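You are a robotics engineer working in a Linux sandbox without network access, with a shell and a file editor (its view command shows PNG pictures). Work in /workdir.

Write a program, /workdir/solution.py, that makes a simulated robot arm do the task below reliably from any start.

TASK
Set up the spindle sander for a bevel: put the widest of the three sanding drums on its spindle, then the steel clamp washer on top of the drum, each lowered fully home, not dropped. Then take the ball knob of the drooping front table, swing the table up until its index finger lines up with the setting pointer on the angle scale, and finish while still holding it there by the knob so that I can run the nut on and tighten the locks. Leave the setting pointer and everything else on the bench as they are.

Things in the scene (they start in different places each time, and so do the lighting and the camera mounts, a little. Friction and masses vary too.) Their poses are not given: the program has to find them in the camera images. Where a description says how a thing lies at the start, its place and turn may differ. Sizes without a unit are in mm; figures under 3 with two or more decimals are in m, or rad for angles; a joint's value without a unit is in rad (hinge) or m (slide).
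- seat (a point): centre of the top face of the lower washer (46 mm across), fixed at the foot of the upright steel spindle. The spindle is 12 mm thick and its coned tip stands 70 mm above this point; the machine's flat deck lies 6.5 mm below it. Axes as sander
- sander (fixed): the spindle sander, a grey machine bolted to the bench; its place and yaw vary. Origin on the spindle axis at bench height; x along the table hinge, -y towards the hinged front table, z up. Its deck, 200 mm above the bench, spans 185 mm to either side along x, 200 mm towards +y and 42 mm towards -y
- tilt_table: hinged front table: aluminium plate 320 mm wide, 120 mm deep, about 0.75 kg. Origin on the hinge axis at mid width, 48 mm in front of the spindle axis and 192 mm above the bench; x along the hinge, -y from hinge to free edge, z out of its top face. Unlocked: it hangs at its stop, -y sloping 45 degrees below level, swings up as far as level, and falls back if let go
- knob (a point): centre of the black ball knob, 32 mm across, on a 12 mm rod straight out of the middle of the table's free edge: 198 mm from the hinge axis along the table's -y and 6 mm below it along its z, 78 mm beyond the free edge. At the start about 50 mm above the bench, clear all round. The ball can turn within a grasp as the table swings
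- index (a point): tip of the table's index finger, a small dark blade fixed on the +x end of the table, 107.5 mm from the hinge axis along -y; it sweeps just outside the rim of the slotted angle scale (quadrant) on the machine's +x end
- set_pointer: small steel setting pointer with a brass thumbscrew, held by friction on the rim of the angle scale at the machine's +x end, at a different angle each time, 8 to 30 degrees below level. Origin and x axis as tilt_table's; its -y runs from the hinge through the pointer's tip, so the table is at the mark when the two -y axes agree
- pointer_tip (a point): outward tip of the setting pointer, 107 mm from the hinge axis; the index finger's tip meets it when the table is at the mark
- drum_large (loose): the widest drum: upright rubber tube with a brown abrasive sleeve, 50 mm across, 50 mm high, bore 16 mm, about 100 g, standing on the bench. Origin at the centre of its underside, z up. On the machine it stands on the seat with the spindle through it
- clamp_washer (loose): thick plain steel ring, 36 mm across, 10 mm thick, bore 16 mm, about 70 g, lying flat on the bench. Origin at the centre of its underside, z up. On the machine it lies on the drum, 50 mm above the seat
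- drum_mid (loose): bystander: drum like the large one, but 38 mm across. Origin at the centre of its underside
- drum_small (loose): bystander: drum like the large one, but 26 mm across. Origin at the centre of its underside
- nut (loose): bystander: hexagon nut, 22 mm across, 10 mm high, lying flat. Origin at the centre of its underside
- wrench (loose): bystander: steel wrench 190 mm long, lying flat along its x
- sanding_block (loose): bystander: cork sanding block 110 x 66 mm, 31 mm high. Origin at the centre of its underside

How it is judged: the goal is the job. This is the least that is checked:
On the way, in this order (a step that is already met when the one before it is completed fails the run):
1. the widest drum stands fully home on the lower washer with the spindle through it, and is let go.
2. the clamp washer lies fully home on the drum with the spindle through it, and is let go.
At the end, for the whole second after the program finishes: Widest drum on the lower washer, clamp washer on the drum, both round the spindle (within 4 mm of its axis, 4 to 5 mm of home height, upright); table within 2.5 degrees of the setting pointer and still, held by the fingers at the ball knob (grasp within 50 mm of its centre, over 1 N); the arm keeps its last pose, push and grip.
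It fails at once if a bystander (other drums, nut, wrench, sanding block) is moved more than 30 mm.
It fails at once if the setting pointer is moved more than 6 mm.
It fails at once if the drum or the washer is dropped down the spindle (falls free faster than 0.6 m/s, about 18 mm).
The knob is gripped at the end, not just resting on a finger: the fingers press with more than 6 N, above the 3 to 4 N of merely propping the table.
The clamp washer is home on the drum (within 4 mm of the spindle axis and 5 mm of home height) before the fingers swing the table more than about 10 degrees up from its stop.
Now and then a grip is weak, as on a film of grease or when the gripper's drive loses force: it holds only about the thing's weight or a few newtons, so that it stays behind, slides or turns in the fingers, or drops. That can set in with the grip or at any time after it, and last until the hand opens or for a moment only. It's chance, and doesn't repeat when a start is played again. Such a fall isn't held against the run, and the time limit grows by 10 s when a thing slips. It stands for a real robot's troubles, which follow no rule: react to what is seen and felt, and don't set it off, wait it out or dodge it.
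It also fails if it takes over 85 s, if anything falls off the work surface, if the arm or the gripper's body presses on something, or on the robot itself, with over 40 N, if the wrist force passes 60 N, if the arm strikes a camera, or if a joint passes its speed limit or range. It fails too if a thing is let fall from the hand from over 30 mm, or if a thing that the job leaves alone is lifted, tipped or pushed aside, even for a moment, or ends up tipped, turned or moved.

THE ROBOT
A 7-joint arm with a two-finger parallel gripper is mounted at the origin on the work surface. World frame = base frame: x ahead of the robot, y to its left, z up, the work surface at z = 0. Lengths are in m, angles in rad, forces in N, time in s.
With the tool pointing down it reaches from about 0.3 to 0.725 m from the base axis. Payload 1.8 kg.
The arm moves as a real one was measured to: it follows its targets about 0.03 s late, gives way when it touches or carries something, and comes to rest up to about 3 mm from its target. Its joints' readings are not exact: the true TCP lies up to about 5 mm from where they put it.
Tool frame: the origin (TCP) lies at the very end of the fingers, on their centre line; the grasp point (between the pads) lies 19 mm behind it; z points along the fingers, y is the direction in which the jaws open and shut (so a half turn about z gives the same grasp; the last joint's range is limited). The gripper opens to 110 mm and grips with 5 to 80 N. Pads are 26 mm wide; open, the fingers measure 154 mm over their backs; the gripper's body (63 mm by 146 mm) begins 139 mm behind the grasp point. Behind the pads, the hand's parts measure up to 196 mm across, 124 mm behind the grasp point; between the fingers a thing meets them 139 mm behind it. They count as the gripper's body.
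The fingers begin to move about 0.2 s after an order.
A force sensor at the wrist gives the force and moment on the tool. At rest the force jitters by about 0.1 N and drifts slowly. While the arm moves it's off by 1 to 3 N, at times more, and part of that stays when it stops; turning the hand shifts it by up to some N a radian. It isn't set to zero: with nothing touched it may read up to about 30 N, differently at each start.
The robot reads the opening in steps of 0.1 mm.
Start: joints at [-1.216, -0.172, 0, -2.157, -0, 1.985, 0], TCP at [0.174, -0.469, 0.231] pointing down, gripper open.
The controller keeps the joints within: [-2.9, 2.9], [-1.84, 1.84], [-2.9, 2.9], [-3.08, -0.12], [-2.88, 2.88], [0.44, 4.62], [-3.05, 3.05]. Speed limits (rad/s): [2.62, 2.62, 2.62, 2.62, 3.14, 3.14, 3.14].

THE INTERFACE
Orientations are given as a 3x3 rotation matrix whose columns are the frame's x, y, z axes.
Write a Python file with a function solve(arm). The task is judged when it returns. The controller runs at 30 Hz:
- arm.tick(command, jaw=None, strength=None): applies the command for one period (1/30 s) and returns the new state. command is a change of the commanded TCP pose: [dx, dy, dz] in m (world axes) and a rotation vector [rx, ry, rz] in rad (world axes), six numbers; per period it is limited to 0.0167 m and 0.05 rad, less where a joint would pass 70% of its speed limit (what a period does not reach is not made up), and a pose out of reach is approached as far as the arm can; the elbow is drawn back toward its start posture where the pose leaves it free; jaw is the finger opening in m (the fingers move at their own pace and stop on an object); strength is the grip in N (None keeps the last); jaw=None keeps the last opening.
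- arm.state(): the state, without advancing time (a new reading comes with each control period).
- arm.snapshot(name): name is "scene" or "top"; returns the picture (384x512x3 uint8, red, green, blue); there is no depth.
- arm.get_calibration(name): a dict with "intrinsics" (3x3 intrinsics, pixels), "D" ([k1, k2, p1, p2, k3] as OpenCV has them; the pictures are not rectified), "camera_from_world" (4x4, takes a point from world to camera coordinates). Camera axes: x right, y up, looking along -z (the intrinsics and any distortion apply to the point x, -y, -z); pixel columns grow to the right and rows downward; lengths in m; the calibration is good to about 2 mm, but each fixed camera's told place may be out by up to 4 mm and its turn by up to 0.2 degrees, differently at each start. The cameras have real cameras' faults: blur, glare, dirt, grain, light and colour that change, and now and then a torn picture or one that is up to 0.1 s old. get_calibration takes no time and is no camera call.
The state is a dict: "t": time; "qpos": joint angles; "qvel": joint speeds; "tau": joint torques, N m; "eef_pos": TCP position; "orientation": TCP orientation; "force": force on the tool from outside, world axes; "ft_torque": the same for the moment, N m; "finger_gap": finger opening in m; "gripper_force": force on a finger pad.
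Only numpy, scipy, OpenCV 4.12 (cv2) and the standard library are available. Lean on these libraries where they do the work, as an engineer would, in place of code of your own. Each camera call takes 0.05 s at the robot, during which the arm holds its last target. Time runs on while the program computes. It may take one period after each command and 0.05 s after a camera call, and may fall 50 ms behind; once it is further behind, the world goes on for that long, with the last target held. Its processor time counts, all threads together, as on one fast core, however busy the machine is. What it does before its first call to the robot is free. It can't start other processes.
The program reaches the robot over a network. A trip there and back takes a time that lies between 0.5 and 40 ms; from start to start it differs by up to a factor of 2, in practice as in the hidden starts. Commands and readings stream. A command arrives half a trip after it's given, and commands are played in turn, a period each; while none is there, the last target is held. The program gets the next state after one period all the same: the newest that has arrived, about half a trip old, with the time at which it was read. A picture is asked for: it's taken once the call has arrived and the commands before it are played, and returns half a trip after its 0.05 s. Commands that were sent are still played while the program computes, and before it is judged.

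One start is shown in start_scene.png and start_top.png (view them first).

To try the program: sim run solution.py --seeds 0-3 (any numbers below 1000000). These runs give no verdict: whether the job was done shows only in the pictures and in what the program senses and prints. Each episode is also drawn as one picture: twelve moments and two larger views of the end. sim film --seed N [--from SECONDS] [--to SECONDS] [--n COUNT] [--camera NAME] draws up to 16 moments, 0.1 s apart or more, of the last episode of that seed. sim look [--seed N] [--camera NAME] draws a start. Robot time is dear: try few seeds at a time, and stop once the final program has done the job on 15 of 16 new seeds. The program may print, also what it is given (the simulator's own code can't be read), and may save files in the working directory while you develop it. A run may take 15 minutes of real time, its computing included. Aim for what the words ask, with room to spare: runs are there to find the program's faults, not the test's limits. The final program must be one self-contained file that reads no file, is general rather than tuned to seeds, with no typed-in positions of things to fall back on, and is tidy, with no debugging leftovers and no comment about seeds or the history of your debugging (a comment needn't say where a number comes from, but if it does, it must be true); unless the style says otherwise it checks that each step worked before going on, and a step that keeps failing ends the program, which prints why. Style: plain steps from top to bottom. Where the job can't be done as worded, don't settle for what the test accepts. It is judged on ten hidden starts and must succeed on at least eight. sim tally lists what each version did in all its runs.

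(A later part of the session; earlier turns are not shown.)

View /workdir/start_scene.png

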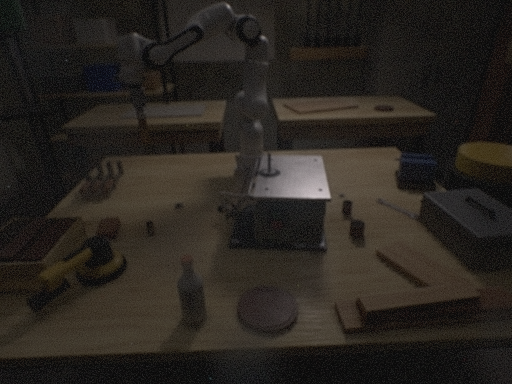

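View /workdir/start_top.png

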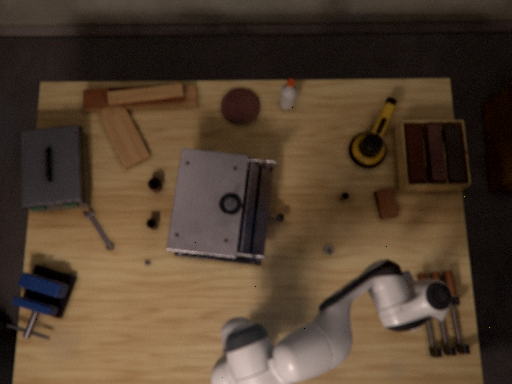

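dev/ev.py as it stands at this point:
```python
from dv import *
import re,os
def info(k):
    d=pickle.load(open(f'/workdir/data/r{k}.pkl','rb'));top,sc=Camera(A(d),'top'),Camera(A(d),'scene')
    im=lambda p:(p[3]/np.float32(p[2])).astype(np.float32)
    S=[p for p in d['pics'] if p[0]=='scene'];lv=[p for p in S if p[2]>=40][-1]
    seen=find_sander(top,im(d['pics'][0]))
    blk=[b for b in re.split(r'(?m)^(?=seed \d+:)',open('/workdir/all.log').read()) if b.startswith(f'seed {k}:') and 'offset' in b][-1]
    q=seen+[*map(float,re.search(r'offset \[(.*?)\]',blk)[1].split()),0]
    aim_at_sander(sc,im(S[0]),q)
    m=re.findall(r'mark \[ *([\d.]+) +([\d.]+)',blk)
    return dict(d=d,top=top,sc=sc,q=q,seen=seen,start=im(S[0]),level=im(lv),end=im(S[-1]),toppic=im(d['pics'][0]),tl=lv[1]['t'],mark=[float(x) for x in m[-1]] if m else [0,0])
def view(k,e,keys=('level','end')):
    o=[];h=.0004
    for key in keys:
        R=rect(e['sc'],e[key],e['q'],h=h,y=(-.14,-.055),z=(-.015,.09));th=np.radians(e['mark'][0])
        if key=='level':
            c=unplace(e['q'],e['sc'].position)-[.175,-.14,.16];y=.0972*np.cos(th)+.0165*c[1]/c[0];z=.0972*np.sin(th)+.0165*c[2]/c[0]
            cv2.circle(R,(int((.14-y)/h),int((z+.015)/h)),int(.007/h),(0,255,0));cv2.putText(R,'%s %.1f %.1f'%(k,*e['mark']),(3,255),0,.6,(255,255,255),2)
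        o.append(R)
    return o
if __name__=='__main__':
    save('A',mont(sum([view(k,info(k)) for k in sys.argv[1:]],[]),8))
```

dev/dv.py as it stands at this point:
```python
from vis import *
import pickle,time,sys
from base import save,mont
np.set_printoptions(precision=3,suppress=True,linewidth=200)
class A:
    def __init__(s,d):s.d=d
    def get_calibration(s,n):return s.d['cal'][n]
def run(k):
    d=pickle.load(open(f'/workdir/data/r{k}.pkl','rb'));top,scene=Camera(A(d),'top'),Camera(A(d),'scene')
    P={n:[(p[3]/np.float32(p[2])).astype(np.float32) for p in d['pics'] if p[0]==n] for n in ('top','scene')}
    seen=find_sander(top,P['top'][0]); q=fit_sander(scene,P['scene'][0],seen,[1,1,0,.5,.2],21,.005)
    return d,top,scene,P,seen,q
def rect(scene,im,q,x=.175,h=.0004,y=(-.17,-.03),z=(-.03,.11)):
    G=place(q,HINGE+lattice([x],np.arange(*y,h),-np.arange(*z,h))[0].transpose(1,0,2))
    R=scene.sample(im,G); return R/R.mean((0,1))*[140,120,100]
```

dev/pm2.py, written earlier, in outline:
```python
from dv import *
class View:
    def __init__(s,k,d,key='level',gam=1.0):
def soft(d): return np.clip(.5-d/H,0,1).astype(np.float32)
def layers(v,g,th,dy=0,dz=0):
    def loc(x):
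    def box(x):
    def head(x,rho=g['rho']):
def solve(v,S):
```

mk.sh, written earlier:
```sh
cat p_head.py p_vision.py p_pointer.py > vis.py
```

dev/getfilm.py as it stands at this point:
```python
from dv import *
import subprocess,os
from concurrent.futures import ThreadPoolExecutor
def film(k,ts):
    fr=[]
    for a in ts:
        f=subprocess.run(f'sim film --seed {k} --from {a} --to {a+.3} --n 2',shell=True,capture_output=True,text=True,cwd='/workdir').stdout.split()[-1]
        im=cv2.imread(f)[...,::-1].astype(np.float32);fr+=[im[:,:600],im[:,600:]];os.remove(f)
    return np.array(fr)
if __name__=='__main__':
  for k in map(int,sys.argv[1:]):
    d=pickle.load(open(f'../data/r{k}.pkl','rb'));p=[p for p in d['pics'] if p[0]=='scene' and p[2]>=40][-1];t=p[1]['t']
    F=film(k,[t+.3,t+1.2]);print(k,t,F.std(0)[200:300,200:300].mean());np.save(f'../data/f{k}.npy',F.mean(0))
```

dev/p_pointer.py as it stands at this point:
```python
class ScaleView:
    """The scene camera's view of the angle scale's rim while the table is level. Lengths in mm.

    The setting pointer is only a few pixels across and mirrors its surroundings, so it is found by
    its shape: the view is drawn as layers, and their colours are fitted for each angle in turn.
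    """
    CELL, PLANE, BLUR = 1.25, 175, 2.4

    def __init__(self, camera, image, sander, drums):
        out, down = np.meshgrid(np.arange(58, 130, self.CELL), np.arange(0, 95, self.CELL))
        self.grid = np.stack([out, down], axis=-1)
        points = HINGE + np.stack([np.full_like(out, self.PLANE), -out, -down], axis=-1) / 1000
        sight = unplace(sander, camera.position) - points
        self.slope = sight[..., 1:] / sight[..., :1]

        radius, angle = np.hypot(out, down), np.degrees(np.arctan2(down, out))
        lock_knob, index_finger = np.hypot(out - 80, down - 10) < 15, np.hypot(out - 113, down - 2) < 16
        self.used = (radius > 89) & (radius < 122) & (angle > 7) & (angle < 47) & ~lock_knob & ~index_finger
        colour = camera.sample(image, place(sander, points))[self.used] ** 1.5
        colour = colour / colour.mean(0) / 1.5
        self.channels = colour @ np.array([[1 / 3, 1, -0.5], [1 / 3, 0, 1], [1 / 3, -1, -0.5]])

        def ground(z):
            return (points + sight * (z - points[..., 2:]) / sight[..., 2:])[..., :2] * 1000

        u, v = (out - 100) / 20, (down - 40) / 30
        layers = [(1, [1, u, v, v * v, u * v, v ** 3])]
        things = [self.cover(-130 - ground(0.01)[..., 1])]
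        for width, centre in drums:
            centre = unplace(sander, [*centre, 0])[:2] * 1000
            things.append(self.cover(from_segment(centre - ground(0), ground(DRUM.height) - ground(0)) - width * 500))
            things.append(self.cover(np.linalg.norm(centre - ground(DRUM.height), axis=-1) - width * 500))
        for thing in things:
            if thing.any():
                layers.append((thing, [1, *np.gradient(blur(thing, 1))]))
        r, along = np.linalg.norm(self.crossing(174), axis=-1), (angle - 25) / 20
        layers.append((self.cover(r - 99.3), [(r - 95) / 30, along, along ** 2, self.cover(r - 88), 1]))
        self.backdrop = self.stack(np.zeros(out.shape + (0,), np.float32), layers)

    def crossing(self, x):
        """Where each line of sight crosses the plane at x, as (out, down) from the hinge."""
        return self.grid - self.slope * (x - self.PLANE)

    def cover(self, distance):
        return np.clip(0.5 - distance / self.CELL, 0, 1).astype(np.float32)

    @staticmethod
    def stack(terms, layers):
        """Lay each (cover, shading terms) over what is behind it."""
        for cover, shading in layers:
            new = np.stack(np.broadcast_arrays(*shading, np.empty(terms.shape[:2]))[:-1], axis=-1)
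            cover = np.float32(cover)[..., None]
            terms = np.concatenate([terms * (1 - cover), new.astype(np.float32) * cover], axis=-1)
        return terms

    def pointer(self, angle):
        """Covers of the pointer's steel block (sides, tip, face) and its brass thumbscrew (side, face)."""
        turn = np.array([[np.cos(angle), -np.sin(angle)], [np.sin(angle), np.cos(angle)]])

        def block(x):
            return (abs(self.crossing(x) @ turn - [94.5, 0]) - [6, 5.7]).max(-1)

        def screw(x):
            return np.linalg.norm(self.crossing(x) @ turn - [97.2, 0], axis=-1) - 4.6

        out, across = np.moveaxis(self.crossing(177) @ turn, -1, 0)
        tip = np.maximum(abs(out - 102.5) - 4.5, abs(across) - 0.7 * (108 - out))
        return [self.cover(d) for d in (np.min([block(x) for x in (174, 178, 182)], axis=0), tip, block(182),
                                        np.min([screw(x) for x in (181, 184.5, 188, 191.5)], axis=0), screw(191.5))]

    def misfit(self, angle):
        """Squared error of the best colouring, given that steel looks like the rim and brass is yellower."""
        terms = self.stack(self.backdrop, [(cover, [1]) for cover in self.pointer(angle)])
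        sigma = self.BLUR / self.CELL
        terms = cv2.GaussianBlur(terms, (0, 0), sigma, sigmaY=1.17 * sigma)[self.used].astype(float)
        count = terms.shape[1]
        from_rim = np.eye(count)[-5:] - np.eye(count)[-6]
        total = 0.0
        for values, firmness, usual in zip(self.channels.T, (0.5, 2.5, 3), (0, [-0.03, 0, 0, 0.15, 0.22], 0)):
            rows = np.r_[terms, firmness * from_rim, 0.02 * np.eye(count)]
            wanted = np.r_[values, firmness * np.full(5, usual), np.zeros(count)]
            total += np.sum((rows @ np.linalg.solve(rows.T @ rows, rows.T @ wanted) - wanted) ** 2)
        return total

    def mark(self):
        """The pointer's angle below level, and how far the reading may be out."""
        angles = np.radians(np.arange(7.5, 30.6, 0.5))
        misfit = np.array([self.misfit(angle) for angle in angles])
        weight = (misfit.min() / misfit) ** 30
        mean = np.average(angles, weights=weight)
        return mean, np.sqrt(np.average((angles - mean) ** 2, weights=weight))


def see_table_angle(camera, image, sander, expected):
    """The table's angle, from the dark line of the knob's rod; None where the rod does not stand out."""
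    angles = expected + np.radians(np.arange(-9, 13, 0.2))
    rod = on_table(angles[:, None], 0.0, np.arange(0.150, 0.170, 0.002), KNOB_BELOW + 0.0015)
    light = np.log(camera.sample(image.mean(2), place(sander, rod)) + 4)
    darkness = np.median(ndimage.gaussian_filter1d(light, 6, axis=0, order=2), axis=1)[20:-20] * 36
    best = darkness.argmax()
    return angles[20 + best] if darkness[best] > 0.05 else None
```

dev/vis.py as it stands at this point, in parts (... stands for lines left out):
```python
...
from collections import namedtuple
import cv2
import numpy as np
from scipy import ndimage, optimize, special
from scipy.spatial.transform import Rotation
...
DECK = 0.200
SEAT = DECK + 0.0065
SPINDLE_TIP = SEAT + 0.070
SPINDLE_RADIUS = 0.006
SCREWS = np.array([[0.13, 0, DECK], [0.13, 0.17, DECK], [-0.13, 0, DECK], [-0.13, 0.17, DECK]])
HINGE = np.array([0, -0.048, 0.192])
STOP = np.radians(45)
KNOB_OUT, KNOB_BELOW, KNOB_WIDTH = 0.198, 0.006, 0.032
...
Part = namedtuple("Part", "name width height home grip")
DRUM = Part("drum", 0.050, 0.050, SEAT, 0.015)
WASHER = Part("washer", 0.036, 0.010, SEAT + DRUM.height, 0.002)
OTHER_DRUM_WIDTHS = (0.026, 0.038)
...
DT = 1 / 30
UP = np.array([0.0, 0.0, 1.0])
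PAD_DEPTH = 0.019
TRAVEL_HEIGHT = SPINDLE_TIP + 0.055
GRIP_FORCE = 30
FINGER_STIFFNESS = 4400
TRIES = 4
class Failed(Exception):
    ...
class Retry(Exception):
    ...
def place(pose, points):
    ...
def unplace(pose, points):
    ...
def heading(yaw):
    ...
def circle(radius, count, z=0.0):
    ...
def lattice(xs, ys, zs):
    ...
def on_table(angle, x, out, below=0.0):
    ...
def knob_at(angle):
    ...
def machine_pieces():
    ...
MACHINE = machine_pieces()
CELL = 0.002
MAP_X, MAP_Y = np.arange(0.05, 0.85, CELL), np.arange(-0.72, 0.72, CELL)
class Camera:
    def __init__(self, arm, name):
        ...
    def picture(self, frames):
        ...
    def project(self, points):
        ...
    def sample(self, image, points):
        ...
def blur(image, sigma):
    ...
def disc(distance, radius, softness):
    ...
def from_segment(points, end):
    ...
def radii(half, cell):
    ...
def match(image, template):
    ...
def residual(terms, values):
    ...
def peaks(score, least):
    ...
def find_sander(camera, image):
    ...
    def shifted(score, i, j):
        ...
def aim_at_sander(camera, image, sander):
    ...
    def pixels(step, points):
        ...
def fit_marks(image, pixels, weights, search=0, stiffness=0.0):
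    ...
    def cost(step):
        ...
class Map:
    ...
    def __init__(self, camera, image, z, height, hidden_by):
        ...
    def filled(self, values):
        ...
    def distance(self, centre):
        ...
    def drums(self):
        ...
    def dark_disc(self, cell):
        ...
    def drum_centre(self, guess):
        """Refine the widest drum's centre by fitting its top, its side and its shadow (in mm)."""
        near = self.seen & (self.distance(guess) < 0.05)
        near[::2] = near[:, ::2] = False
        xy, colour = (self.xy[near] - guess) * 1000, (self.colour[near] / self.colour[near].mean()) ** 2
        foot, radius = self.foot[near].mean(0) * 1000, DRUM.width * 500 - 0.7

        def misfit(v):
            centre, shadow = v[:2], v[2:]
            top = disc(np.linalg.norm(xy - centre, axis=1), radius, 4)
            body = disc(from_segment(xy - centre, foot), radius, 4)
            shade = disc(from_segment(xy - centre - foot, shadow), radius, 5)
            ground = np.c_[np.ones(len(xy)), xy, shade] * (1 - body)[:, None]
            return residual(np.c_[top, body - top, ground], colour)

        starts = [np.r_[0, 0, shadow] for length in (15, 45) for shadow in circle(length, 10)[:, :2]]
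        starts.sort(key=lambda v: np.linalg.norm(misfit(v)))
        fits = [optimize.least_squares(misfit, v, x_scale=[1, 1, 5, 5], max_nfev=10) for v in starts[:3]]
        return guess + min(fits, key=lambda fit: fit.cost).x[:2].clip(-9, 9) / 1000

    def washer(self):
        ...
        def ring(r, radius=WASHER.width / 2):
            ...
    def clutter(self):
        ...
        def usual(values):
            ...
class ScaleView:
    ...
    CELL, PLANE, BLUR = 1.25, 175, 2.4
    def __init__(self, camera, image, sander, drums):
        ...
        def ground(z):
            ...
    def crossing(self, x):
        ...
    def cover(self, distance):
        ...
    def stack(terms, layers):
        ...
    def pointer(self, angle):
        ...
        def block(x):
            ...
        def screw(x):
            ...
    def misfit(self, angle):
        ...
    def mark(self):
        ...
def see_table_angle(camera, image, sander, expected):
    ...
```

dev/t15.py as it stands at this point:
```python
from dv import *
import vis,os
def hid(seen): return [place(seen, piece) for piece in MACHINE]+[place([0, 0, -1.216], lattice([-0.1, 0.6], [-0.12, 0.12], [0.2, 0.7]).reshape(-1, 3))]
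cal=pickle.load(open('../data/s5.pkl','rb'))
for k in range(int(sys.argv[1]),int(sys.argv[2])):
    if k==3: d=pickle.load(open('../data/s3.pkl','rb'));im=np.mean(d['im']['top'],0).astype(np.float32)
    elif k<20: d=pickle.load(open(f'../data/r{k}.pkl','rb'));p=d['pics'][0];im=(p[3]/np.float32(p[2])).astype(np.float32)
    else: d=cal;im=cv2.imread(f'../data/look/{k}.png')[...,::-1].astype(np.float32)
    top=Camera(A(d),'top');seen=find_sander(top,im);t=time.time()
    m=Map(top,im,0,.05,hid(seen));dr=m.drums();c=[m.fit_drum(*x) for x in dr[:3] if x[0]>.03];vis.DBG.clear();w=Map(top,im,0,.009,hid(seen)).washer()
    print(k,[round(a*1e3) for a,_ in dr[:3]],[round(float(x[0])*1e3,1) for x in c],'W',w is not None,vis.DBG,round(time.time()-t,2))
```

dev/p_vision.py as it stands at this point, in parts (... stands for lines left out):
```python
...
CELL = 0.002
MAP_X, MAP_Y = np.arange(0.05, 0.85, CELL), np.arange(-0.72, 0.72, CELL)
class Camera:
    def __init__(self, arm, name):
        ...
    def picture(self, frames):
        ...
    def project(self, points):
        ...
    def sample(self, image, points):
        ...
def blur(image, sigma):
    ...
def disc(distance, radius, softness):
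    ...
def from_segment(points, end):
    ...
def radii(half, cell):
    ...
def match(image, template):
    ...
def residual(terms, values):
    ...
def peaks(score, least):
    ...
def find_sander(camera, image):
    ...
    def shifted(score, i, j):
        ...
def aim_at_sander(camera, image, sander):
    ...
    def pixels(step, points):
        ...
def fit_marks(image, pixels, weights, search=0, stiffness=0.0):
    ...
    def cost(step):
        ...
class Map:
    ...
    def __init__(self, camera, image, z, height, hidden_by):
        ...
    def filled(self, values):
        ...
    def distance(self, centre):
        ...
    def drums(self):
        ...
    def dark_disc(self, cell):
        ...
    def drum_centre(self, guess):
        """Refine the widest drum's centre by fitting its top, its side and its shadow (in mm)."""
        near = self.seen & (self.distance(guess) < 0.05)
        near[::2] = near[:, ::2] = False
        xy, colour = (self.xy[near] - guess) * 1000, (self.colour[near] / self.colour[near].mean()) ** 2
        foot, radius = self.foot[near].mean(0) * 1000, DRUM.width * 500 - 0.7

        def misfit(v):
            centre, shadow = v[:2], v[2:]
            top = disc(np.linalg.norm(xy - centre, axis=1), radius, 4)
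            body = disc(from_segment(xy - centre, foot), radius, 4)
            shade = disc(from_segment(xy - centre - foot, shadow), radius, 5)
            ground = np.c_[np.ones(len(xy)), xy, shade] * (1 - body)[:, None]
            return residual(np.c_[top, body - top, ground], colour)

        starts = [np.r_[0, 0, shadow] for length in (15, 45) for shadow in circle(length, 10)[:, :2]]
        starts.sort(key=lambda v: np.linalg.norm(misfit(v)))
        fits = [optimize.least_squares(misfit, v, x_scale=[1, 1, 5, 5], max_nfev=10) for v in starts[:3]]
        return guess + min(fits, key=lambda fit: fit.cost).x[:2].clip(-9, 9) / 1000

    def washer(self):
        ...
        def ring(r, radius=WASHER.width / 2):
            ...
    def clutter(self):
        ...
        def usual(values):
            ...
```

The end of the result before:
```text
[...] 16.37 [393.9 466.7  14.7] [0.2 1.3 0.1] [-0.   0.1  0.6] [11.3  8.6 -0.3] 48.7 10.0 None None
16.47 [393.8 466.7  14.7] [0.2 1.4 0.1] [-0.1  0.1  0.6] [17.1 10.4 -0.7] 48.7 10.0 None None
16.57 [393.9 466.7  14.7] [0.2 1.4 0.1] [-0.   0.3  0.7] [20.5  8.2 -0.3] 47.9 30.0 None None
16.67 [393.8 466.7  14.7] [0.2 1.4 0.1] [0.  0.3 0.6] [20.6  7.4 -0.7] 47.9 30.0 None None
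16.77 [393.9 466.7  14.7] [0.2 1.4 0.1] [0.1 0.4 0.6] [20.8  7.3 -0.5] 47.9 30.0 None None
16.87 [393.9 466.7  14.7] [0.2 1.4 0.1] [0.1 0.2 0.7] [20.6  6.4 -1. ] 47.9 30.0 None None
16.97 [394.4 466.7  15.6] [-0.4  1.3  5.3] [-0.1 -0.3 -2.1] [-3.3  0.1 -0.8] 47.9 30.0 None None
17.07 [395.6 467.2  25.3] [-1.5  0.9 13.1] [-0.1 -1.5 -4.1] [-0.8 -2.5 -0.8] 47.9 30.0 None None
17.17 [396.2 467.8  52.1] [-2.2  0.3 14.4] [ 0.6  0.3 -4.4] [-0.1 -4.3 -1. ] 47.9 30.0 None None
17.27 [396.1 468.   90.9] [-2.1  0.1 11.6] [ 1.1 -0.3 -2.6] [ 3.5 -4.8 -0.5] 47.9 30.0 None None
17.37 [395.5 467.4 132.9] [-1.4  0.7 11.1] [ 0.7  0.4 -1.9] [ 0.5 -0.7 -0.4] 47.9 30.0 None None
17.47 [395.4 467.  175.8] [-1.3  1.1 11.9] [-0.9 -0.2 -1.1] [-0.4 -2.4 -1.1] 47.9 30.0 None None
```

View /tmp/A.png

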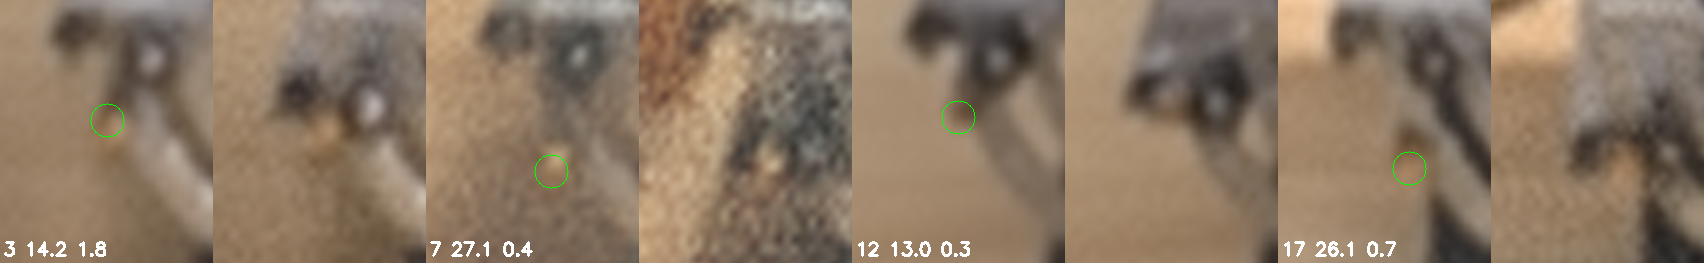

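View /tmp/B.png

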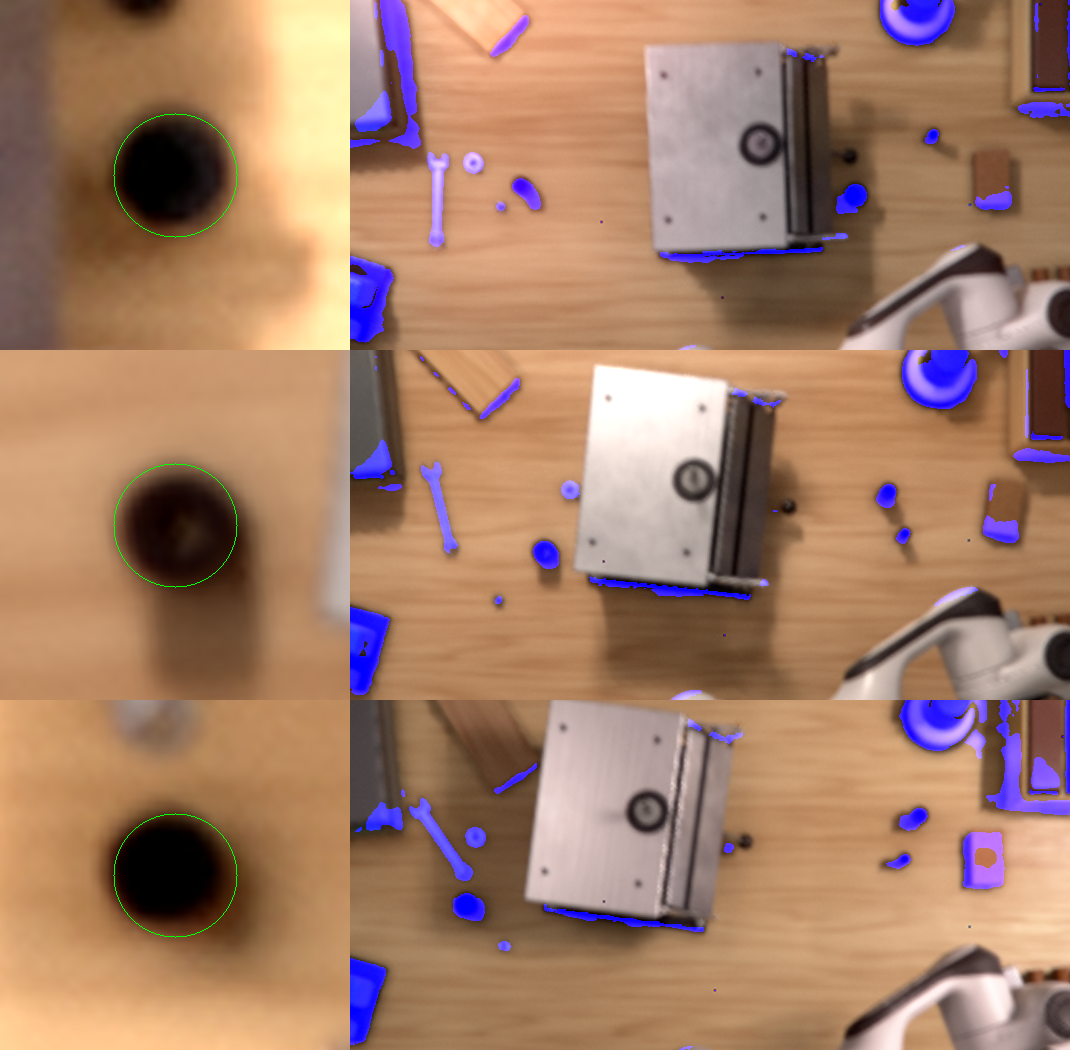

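```bash
cd /workdir/dev; cat > lab.py <<'E'
# film-based second opinion for full runs; cached in L.pkl
from ev import *
from getfilm import film
import vis
L=pickle.load(open('L.pkl','rb')) if os.path.exists('L.pkl') else {}
for k in map(int,sys.argv[1:]):
    e=info(k);im=film(k,[e['tl']+.5]).mean(0)
    L[k]=dict(cal=e['d']['cal'],q=e['q'],start=e['start'].astype(np.float16),level=e['level'].astype(np.float16),film=im.astype(np.float16),end=e['end'].astype(np.float16))
pickle.dump(L,open('L.pkl','wb'))
E
python3 lab.py 3 7 12 17; python3 - <<'E'
from dv import *
from pm2 import XO
import os
L=pickle.load(open('L.pkl','rb'));D=pickle.load(open('D.pkl','rb'))
for k,d in D.items():
    if k not in L and os.path.exists(f'../data/f{k}.npy'):L[k]=dict(cal=d['cal'],q=d['seen']+[XO[k]/1e3,0,0],start=d['start'],level=d['level'],film=np.load(f'../data/f{k}.npy'),end=d['end'])
pickle.dump(L,open('L.pkl','wb'))
E
python3 - <<'E'
s=open('/workdir/dev/p_pointer.py').read()
s=s.replace('''        total = 0.0
''','''        errors = []
''').replace("total += np.sum((rows @ np.linalg.solve(rows.T @ rows, rows.T @ wanted) - wanted) ** 2)","errors.append(np.sum((rows @ np.linalg.solve(rows.T @ rows, rows.T @ wanted) - wanted) ** 2))").replace("return total","return errors")
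s=s.replace('''        misfit = np.array([self.misfit(angle) for angle in angles])
        weight = (misfit.min() / misfit) ** 30''','''        misfit = np.log([self.misfit(angle) for angle in angles]) @ [10, 14, 6]
        weight = np.exp(misfit.min() - misfit)''')
open('/workdir/dev/p_pointer.py','w').write(s)
E
sh mk.sh; cat > cur.py <<'E'
from dv import *
L=pickle.load(open('L.pkl','rb'));ang=np.arange(6,32.6,.5)
def views(d):
    f=lambda a:a.astype(np.float32)
    sc=Camera(A(d),'scene');aim_at_sander(sc,f(d['start']),d['q']);v=ScaleView(sc,f(d['level']),d['q'],d.get('drums',[]))
    cal=pickle.loads(pickle.dumps(d['cal']));K=cal['scene']['intrinsics'];K[:2]*=600/512*.98;K[:2,2]=[299.5,224.5];cal['scene']['D']*=0
    fc=Camera(A(dict(cal=cal)),'scene');aim_at_sander(fc,f(d['film']),d['q']);w=ScaleView(fc,f(d['film']),d['q'],d.get('drums',[]));w.BLUR=1.6
    return v,w
if __name__=='__main__':
  out=[];R={}
  for k in sorted(L):
    v,w=views(L[k]);c=[np.log([x.misfit(a) for a in np.radians(ang)]) for x in (v,w)];R[k]=c
    I=np.full((200,300,3),255,np.uint8)
    for cc,th in zip(c,(2,1)):
        for j,col in enumerate(((0,0,0),(255,0,0),(0,180,0))):
            y=cc[:,j]-cc[:,j].min();cv2.polylines(I,[np.c_[(ang-5)*10.5,190-y*150].astype(np.int32)],False,col,th)
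    for a in range(10,31,5):cv2.line(I,(int((a-5)*10.5),190),(int((a-5)*10.5),199),(0,0,255))
    cv2.putText(I,str(k),(3,20),0,.6,(0,0,255),2);I[:,-1]=0;out.append(I)
  pickle.dump(R,open('R.pkl','wb'));save('A',mont(out,6))
E
python3 cur.py
cat > t24.py <<'E'
from dv import *
import vis
src=open('vis.py').read()
for pw,rad in (('** 2','0.7'),('** 1','1.5'),('** 0.6','2.5')):
    ns={};exec(src.replace("self.colour[near].mean()) ** 2","self.colour[near].mean()) "+pw).replace("500 - 0.7","500 - "+rad),ns);o=[]
    for k,c0,yaw,true in ((4,(0.43160,-0.28603),-.21,'-2..-4'),(5,(0.5335,0.32224),.49,'4.6..6.6'),(6,(.40266,.45905),.35,'-.6..3.3'),(12,(.39165,.4727),.77,'5..7'),(7,(.4007,.32464),1.05,'-2..2'),(3,(.4116,-.2875),1.19,'-1..3'),(17,(.44042,-.38693),-1.19,'-2..2')):
        d=pickle.load(open(f'../data/r{k}.pkl','rb'));p=d['pics'][0];im=(p[3]/np.float32(p[2])).astype(np.float32);top=Camera(A(d),'top');seen=find_sander(top,im)
        m=ns['Map'](top,im,0,.05,[place(seen,x) for x in MACHINE]);g=min(m.drums(),key=lambda x:np.linalg.norm(x[1]-c0))[1];c=m.drum_centre(g)
        o.append('%d: %.1f (%s)'%(k,(c-c0)@heading(yaw)[:2]*1e3,true))
    print(pw,o)
E
python3 t24.py
```

View /tmp/A.png

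```text
** 2 ['4: -1.3 (-2..-4)', '5: 5.3 (4.6..6.6)', '6: -0.9 (-.6..3.3)', '12: -0.0 (5..7)', '7: 0.0 (-2..2)', '3: 0.0 (-1..3)', '17: -0.0 (-2..2)']
** 1 ['4: -1.6 (-2..-4)', '5: 4.5 (4.6..6.6)', '6: -1.2 (-.6..3.3)', '12: 4.9 (5..7)', '7: -1.4 (-2..2)', '3: 1.9 (-1..3)', '17: -0.1 (-2..2)']
** 0.6 ['4: -1.6 (-2..-4)', '5: 4.6 (4.6..6.6)', '6: -1.3 (-.6..3.3)', '12: 4.3 (5..7)', '7: -1.7 (-2..2)', '3: 2.6 (-1..3)', '17: -0.0 (-2..2)']
```

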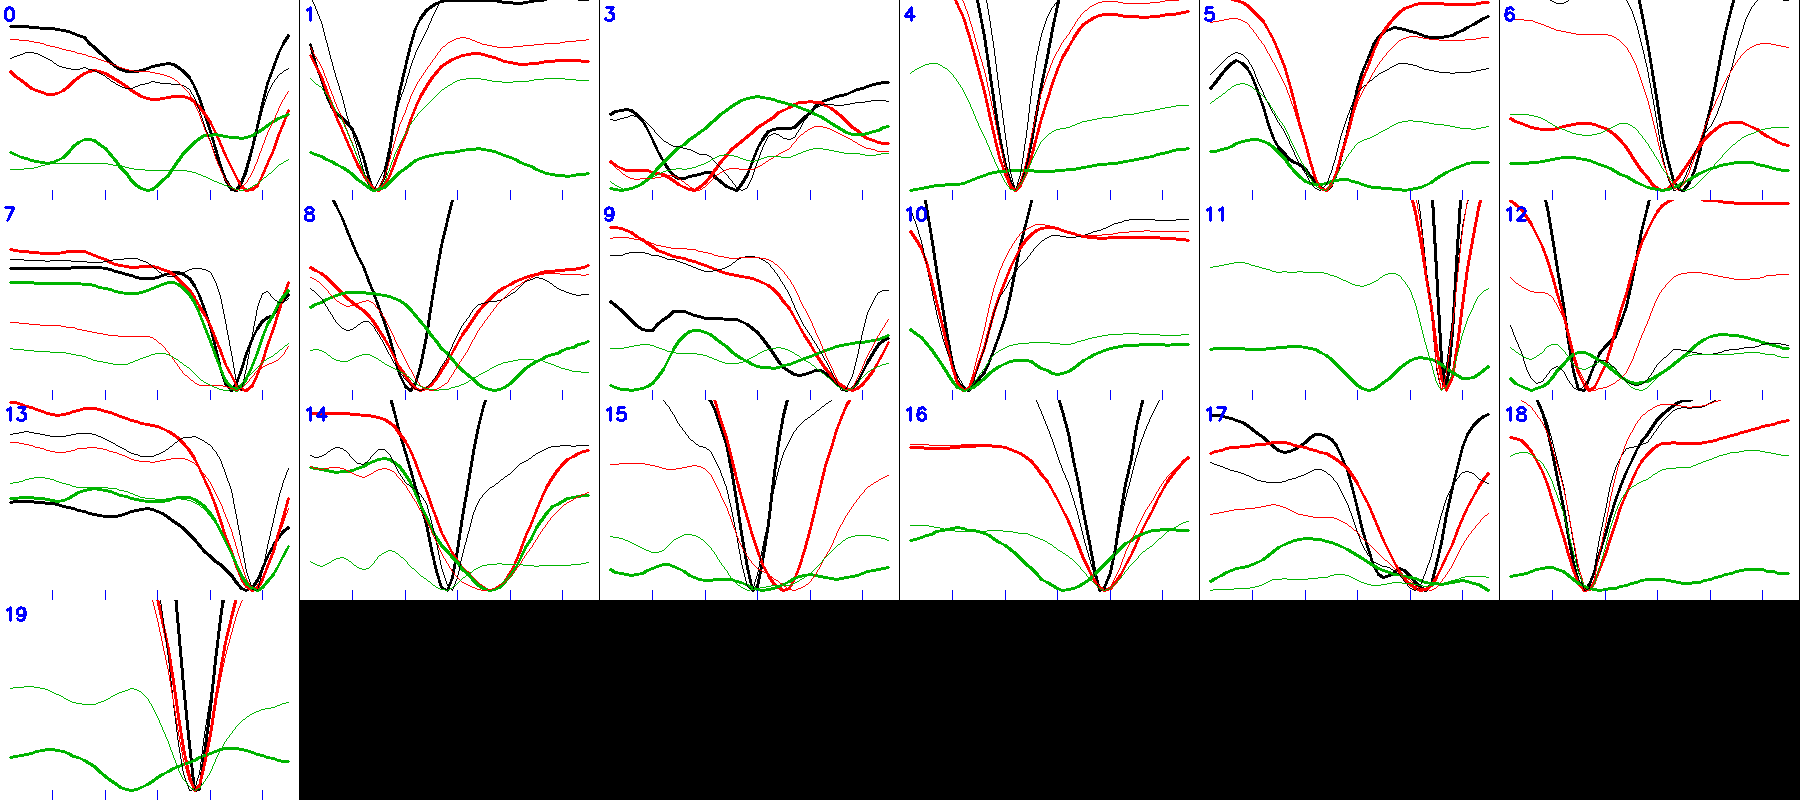

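```bash
cd /workdir/dev; sed -i 's/colour = (self.xy\[near\] - guess) \* 1000, (self.colour\[near\] \/ self.colour\[near\].mean()) \*\* 2/colour = (self.xy[near] - guess) * 1000, self.colour[near]/; s/500 - 0.7/500 - 1.5/' p_vision.py; grep -n "self.colour\[near\]" p_vision.py; cat > t25.py <<'E'
from dv import *
L=pickle.load(open('L.pkl','rb'));out=[];f=lambda a:a.astype(np.float32)
for k in map(int,sys.argv[1:]):
    d=L[k];sc=Camera(A(d),'scene');aim_at_sander(sc,f(d['start']),d['q'])
    cal=pickle.loads(pickle.dumps(d['cal']));K=cal['scene']['intrinsics'];K[:2]*=600/512*.98;K[:2,2]=[299.5,224.5];cal['scene']['D']*=0
    fc=Camera(A(dict(cal=cal)),'scene');aim_at_sander(fc,f(d['film']),d['q']);h=.00022
    for c,key in ((sc,'start'),(sc,'level'),(fc,'film'),(sc,'end'),(sc,'chroma')):
        R=rect(c,f(d['level' if key=='chroma' else key]),d['q'],h=h,y=(-.13,-.06),z=(-.005,.075))
        if key=='chroma':R=np.repeat((100+6*blur(R[...,0]-R[...,2]-.33*R.mean(2),4))[...,None],3,2)
        e=unplace(d['q'],sc.position)-[.175,-.14,.16]
        for a in range(10,31,5):
            th=np.radians(a);y=.0972*np.cos(th)+.0165*e[1]/e[0];z=.0972*np.sin(th)+.0165*e[2]/e[0];cv2.circle(R,(int((.13-y)/h),int((z+.005)/h)),2,(0,255,0),-1)
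        out.append(R)
save('A',mont(out,5))
E
python3 t25.py 3 12 14 17
```

View /tmp/A.png

```text
186:        xy, colour = (self.xy[near] - guess) * 1000, self.colour[near]
```

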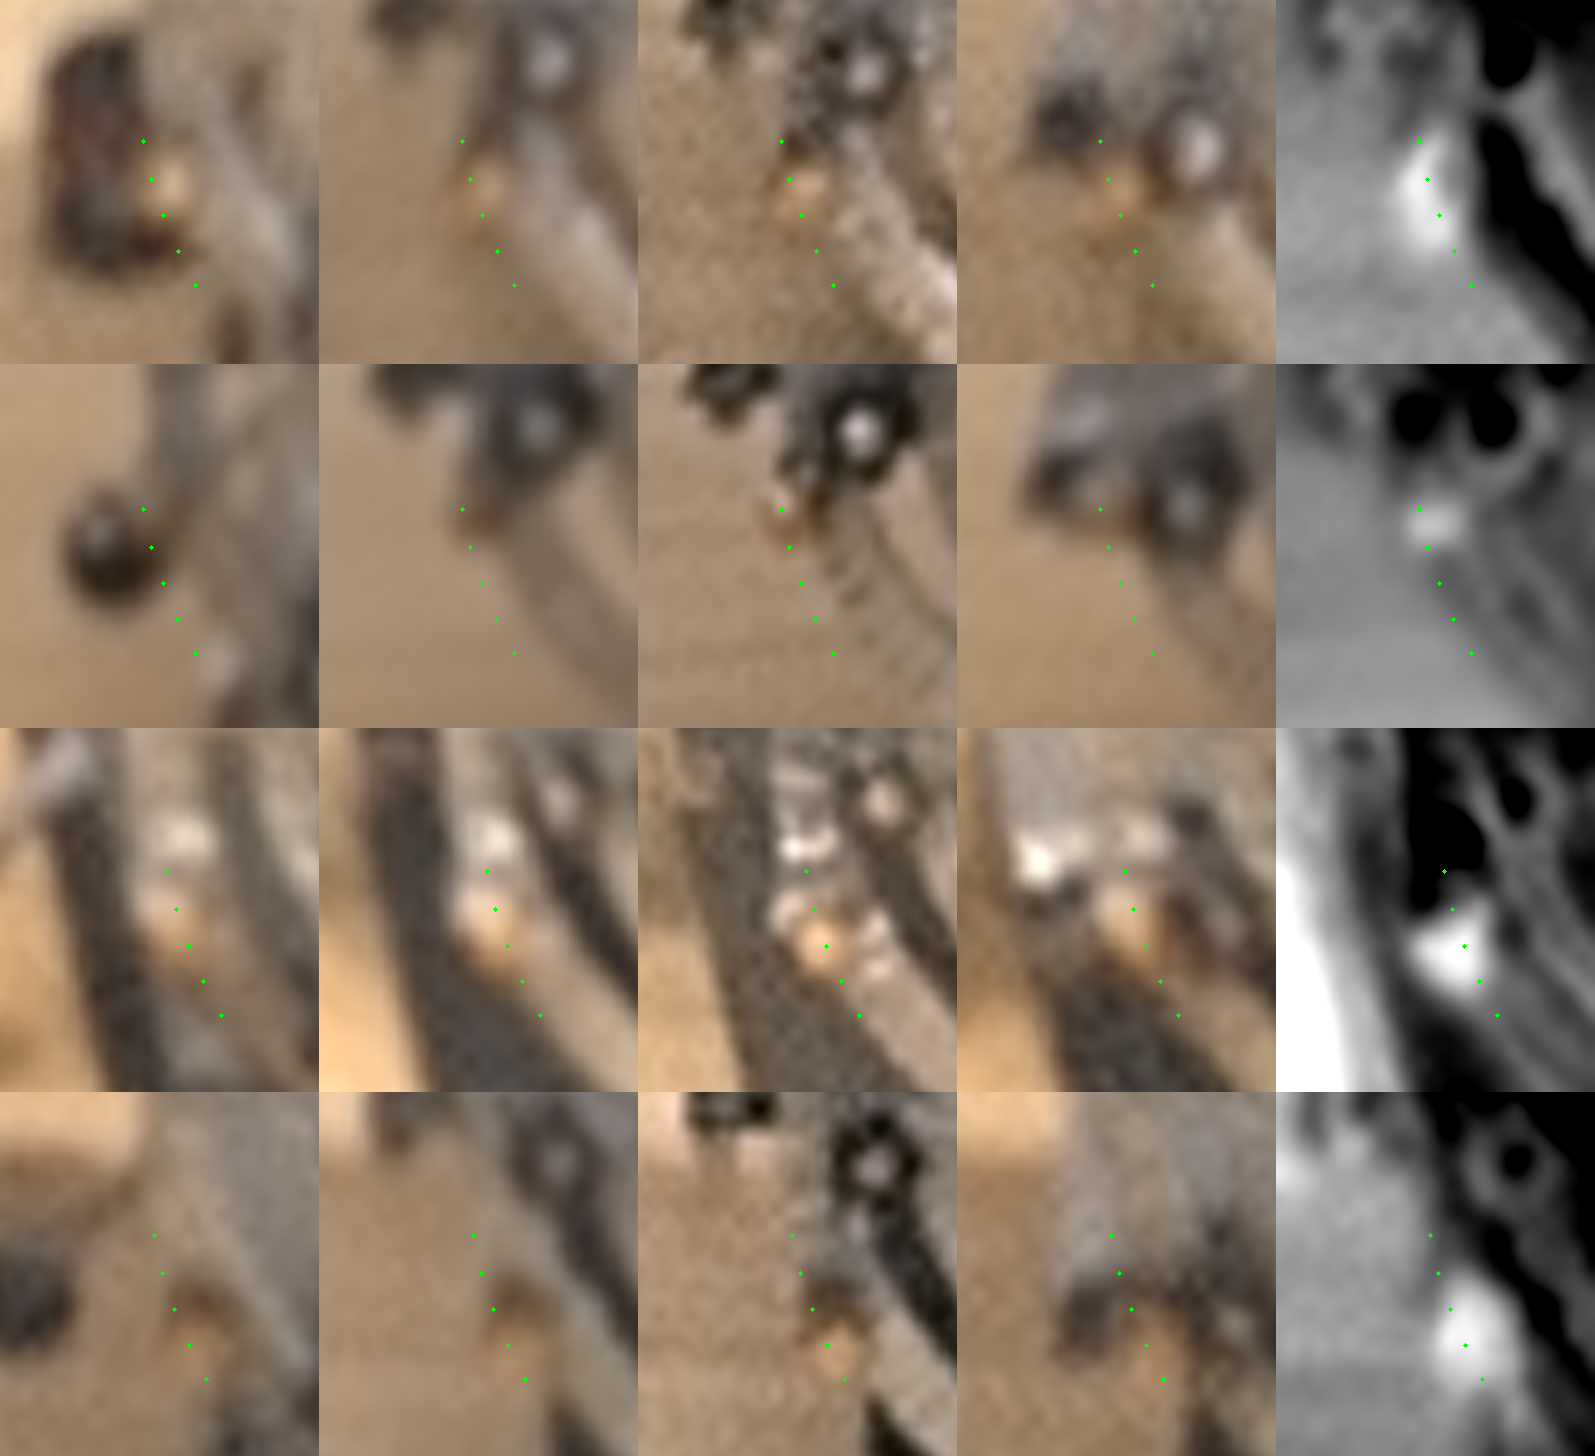

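```bash
cd /workdir/dev; python3 - <<'E'
s=open('p_pointer.py').read()
s=s.replace("        layers = [(1, [1, u, v, v * v, u * v, v ** 3])]","""        patches = [PB * np.exp(-((angle - a) / 5) ** 2 / 2) for a in range(5, 51, 6)]
        layers = [(1, [1, u, u * v, v, *patches])]""")
s=s.replace("[(r - 95) / 30, along, along ** 2, self.cover(r - 88), 1]","[(r - 95) / 30, along, *(PR * np.exp(-((angle - a) / SR) ** 2 / 2) for a in np.arange(5, 51, SR*1.2)), self.cover(r - 88), 1]")
s=s.replace("0.02 * np.eye(count)","0.1 * np.eye(count)")
a=s.index("        count = terms.shape[1]");b=s.index("        return errors")
s=s[:a]+'''        errors = []
        for channel, firmness, usual in zip(range(2), FIRM, (0, BRASS)):
            values = self.channels[:, channel]
            if channel and LUM:
                light = self.channels[:, :1] * 1.5
                terms = np.c_[terms[:, :1] * light * LUM, terms[:, -6:-5] * light * LUM, terms]
            count = terms.shape[1]
            rim = terms[:, :-5][np.argmax(terms[:, -3])]
            from_rim = np.eye(count)[-5:] - np.eye(count)[-6]
            if channel and LUM: from_rim[:, 1] = -LUM * light.mean()
            rows = np.r_[terms, firmness * from_rim, 0.1 * np.eye(count)]
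            wanted = np.r_[values, firmness * np.full(5, usual), np.zeros(count)]
            errors.append(np.sum((rows @ np.linalg.solve(rows.T @ rows, rows.T @ wanted) - wanted) ** 2))
'''+s[b:]
s+="PB=.1;PR=.1;SR=4;LUM=1;FIRM=(.5,2.5);BRASS=[-.03,0,0,.15,.22]\n"
open('p_try.py','w').write(s)
E
cat p_head.py p_vision.py p_try.py > vis.py; cat > t26.py <<'E'
from cur import *
import vis
np.set_printoptions(precision=1,linewidth=250)
def est(c,w):
    m=c@w;p=np.exp(m.min()-m)*(ang>7.4)*(ang<30.6);return (p*ang).sum()/p.sum()
vis.PB,vis.PR,vis.SR,vis.LUM=map(float,sys.argv[1:5]);vis.FIRM=tuple(map(float,sys.argv[5:7]));R=[]
for k in sorted(L):
    c=[np.log([x.misfit(a) for a in np.radians(ang)]) for x in views(L[k])]
    R.append([k]+[est(cc,np.array(w)) for w in([15,15],[30,0],[0,30]) for cc in c])
R=np.array(R).T;rms=lambda a:np.sqrt(np.mean(a**2))
print(sys.argv[1:],'cam-film %.2f lum-chroma %.2f %.2f'%(rms(R[1]-R[2]),rms(R[3]-R[5]),rms(R[4]-R[6])));print(R[[0,1,2,3,5]])
E
export OMP_NUM_THREADS=1 OPENBLAS_NUM_THREADS=1
(python3 t26.py .1 .1 4 0 .5 2.5 & python3 t26.py .1 .1 4 1 .5 2.5 & python3 t26.py .03 .04 4 1 .5 2.5 & python3 t26.py .03 .04 3 1 .5 1.5; wait;python3 t26.py .3 .3 6 1 .5 2.5 & python3 t26.py .02 .02 3 1 .5 2.5 & python3 t26.py .03 .1 5 1 1 4 & python3 t26.py .03 .1 5 0 .5 1.5; wait)
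```

```text
['.1', '.1', '4', '0', '.5', '2.5'] cam-film 1.07 lum-chroma 1.92 2.56
[[ 0.   1.   3.   4.   5.   6.   7.   8.   9.  10.  11.  12.  13.  14.  15.  16.  17.  18.  19. ]
 [27.9 12.2 15.2 15.8 16.6 21.6 27.4 15.9 28.6 11.4 28.5 12.8 27.9 19.  20.  24.2 25.  13.2 23.7]
 [27.3 12.  19.1 16.  16.6 21.6 27.9 17.6 28.5 11.5 28.  13.2 29.3 19.4 19.4 24.4 25.4 13.4 23.3]
 [27.3 12.2 18.6 16.  16.2 22.3 27.2 15.8 28.8 11.6 28.5 12.7 28.  18.8 19.6 24.2 23.7 13.3 23.8]
 [28.5 11.8 14.  15.4 16.4 19.6 28.3 16.5 28.1 11.1 28.5 13.  27.6 23.6 22.9 24.  25.2 13.1 23.5]]
['.1', '.1', '4', '1', '.5', '2.5'] cam-film 1.20 lum-chroma 2.75 6.52
[[ 0.   1.   3.   4.   5.   6.   7.   8.   9.  10.  11.  12.  13.  14.  15.  16.  17.  18.  19. ]
 [27.9 12.2 17.6 15.7 17.  21.5 27.5 15.8 28.8 11.5 28.5 12.6 27.9 19.1 20.  24.2 26.2 13.  23.7]
 [27.5 12.  19.3 16.  16.7 21.5 28.  17.1 28.3 11.5 28.   8.3 29.1 19.6 19.4 24.3 25.9 13.3 23.2]
 [27.3 12.2 18.6 16.  16.2 22.3 27.2 15.8 28.8 11.6 28.5 12.7 28.  18.8 19.6 24.2 23.7 13.3 23.8]
 [28.4  8.3 15.5 15.1 17.  19.1 27.9 12.8 29.  19.  28.5 12.3 27.5 23.4 22.8 23.4 26.3 11.3 23.3]]
['.03', '.04', '4', '1', '.5', '2.5'] cam-film 0.96 lum-chroma 5.70 5.19
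[[ 0.   1.   3.   4.   5.   6.   7.   8.   9.  10.  11.  12.  13.  14.  15.  16.  17.  18.  19. ]
 [27.7 11.9 17.1 15.7 16.9 21.6 27.4 15.6 28.2 11.4 28.5 12.5 27.9 19.2 20.1 24.1 26.1 12.9 23.7]
 [27.4 11.8 19.  16.  16.5 21.5 28.  16.7 28.1 11.4 28.   9.4 29.1 19.6 19.4 24.2 25.8 13.2 23.2]
 [27.4 12.2 17.7 15.9 16.5 22.3 27.1 15.7 10.8 11.6 28.5 12.7 27.9 18.8 19.6 24.2 24.8 13.2 23.8]
 [28.1  8.8 16.1 15.1 16.9 19.5 27.9 10.8 28.2 26.6 28.4 10.8 27.9 23.2 22.7 23.2 26.3 10.4 23.3]]
['.03', '.04', '3', '1', '.5', '1.5'] cam-film 0.67 lum-chroma 6.01 5.34
[[ 0.   1.   3.   4.   5.   6.   7.   8.   9.  10.  11.  12.  13.  14.  15.  16.  17.  18.  19. ]
 [27.7 12.1 17.9 15.8 17.1 21.6 27.4 15.7 28.5 11.4 28.5 12.5 28.  19.1 20.  24.2 26.2 12.9 23.7]
 [27.3 11.9 19.4 16.  16.6 21.4 28.  16.9 28.1 11.5 28.  11.3 29.1 19.6 19.4 24.3 25.9 13.2 23.2]
 [27.4 12.2 17.9 15.9 16.4 22.3 27.1 15.7 10.5 11.6 28.5 12.7 27.9 18.9 19.6 24.2 25.  13.2 23.8]
 [28.   8.6 17.6 15.  17.3 19.1 27.9 11.3 29.  27.1 28.2 10.5 28.4 23.8 23.1 23.1 26.8 10.1 23.3]]
['.03', '.1', '5', '1', '1', '4'] cam-film 1.28 lum-chroma 2.54 5.79
[[ 0.   1.   3.   4.   5.   6.   7.   8.   9.  10.  11.  12.  13.  14.  15.  16.  17.  18.  19. ]
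 [28.1 11.9 17.  15.8 16.9 21.8 27.6 15.6 28.6 11.4 28.5 12.7 27.9 19.2 20.2 24.1 26.1 13.  23.7]
 [27.7 11.9 19.  16.  16.6 21.7 28.1 16.8 28.2 11.4 28.   8.  29.2 19.7 19.4 24.2 25.9 13.3 23.3]
 [27.6 12.1 20.9 16.  16.8 22.3 27.2 15.6 27.8 11.7 28.5 12.9 27.7 18.8 19.6 24.2 25.  13.2 23.9]
 [28.5  8.3 16.1 15.  17.  19.7 28.  10.6 28.7 14.9 28.2 10.5 28.1 23.  22.4 23.3 26.3 11.  23.3]]
['.02', '.02', '3', '1', '.5', '2.5'] cam-film 0.78 lum-chroma 4.73 4.75
[[ 0.   1.   3.   4.   5.   6.   7.   8.   9.  10.  11.  12.  13.  14.  15.  16.  17.  18.  19. ]
 [27.5 11.3 16.6 15.7 16.8 21.5 27.4 15.5 27.6 11.3 28.5 12.5 27.9 19.3 20.1 24.1 26.1 12.8 23.7]
 [27.3 11.7 18.8 16.  16.4 21.5 27.9 16.4 27.9 11.3 28.  11.1 29.1 19.7 19.5 24.2 25.6 13.2 23.1]
 [27.4 12.2 15.6 15.9 16.8 22.2 27.1 15.6  9.2 11.5 28.5 12.7 27.9 18.9 19.7 24.1 25.7 13.1 23.8]
 [27.6  9.1 16.2 15.  16.8 19.8 27.9 11.1 27.4 15.4 28.3 10.8 27.8 23.2 22.6 23.3 26.4 10.2 23.4]]
['.3', '.3', '6', '1', '.5', '2.5'] cam-film 1.26 lum-chroma 2.18 6.86
[[ 0.   1.   3.   4.   5.   6.   7.   8.   9.  10.  11.  12.  13.  14.  15.  16.  17.  18.  19. ]
 [27.9 12.3 17.7 15.8 17.  21.5 27.5 15.9 29.  11.5 28.5 12.7 28.  19.  20.  24.2 26.3 13.1 23.7]
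 [27.5 12.  19.2 16.  16.8 21.5 28.  17.3 28.4 11.5 28.   8.  29.2 19.6 19.4 24.3 26.  13.3 23.3]
 [27.4 12.3 18.5 16.  16.3 22.3 27.2 15.8 28.9 11.7 28.5 12.8 28.1 18.8 19.6 24.3 23.6 13.4 23.8]
 [28.5  8.1 15.  15.1 17.1 19.2 28.  14.3 29.3 11.6 28.5 12.5 27.7 23.4 22.9 23.6 26.4 11.8 23.3]]
['.03', '.1', '5', '0', '.5', '1.5'] cam-film 1.60 lum-chroma 4.72 2.45
[[ 0.   1.   3.   4.   5.   6.   7.   8.   9.  10.  11.  12.  13.  14.  15.  16.  17.  18.  19. ]
 [28.  12.3 17.  15.8 16.8 21.6 27.5 15.9 22.5 11.4 28.5 12.8 28.1 19.  19.9 24.2 25.6 13.2 23.8]
 [27.4 12.1 19.1 16.  16.7 21.7 27.9 17.6 28.5 11.5 28.  14.5 29.4 19.3 19.4 24.5 25.7 13.4 23.5]
 [27.3 12.3 18.6 16.  15.9 22.3 27.1 15.7 10.3 11.6 28.5 12.7 28.1 18.8 19.6 24.2 24.4 13.2 23.8]
 [28.6 12.6 13.6 15.6 16.8 19.4 28.2 16.9 28.7 10.9 28.5 12.9 28.2 24.2 23.4 24.4 25.9 13.  23.7]]
```

```bash
cd /workdir/dev; cat > t27.py <<'E'
from cur import *
np.set_printoptions(precision=1,linewidth=250)
ref={0:27.6,1:12.1,3:18.8,4:15.9,5:16.7,6:21.6,7:27.6,8:16.5,9:28.5,10:11.4,11:28.2,12:13,13:28.6,14:19.4,15:19.7,16:24.3,17:26,18:13.2,19:23.5}
f=lambda a:a.astype(np.float32);V={}
for k in sorted(L):
    d=L[k];sc=Camera(A(d),'scene');aim_at_sander(sc,f(d['start']),d['q']);V[k]=sc
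r=np.array([ref[k] for k in V]);print(np.array(list(V),float));print(r)
for mode in('log','lin'):
  for x in(.184,.188):
    for s1,s2 in((3,8),(3,5)):
      E=[]
      for k,sc in V.items():
        d=L[k];an=np.radians(np.arange(-10,55,.5));rr=np.arange(.075,.122,.00085)
        R=sc.sample(f(d['level']),place(d['q'],on_table(an[:,None],x,rr)));R=blur(R,1.5)
        if mode=='log':c=np.log(R[...,0]+3)-np.log(R[...,2]+3)
        else:R=R/R[40:90,30:].mean((0,1));c=R[...,0]-R[...,2]
        g=lambda s:ndimage.gaussian_filter(c,(s/.85,3/.85))
        p=(g(s1)-g(s2))[:,26];ok=(np.degrees(an)>6)&(np.degrees(an)<33)
        E.append(np.degrees(an[ok][p[ok].argmax()]))
      e=np.array(E)-r;print(mode,x,s1,s2,'med %.1f'%np.median(e),e-np.median(e))
E
python3 t27.py
```

```text
[ 0.  1.  3.  4.  5.  6.  7.  8.  9. 10. 11. 12. 13. 14. 15. 16. 17. 18. 19.]
[27.6 12.1 18.8 15.9 16.7 21.6 27.6 16.5 28.5 11.4 28.2 13.  28.6 19.4 19.7 24.3 26.  13.2 23.5]
log 0.184 3 8 med 0.9 [ 0.   0.5 -5.2 -0.8 -1.1  1.   1.5 -1.9 -2.4 -0.8 -0.6  0.6  1.   2.7  1.4  0.8 -2.4  0.4 -0.4]
log 0.184 3 5 med 0.9 [ 0.   1.  -5.7 -0.8 -1.6  0.5  1.5 -2.4 -3.4 -0.8 -0.6  0.6  1.5  2.7  1.4  0.8 -2.9  0.9 -0.4]
log 0.188 3 8 med -0.2 [ 1.1 -0.9 -5.1 -0.7 -1.5  0.6  1.6 -2.3 -2.3 -0.7  0.   0.2  0.6  2.8  1.   0.4 -2.3  0.  -0.3]
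log 0.188 3 5 med -0.2 [ 0.6 -0.4 -5.1 -0.7 -2.   0.6  1.6 -2.3 -2.8 -0.7  0.   0.2  1.1  2.8  1.   0.4 -2.8  0.5 -0.3]
lin 0.184 3 8 med 0.9 [ 0.   0.5 -5.7 -0.3 -1.1  0.5  1.5 -1.9 -2.4 -0.8 -0.6  0.6  1.   1.7  1.4  0.8 -1.9  0.4 -0.4]
lin 0.184 3 5 med 0.9 [ 0.   1.5 -5.7 -0.3 -1.1  0.   1.5 -2.4 -3.4 -0.8 -0.6  0.6  1.5  1.2  0.9  0.8 -2.4  0.9 -0.4]
lin 0.188 3 8 med -0.2 [ 0.6 -0.4 -5.1 -0.7 -1.   0.1  1.6 -1.8 -1.8 -0.7  0.   0.2  0.6  1.3  1.   0.4 -1.8  0.  -0.3]
lin 0.188 3 5 med 0.0 [ 0.4  0.4 -5.3 -0.4 -1.7 -0.1  1.4 -2.5 -3.  -0.9 -0.2  0.5  0.9  1.1  0.8  0.2 -2.5  0.3  0. ]
```

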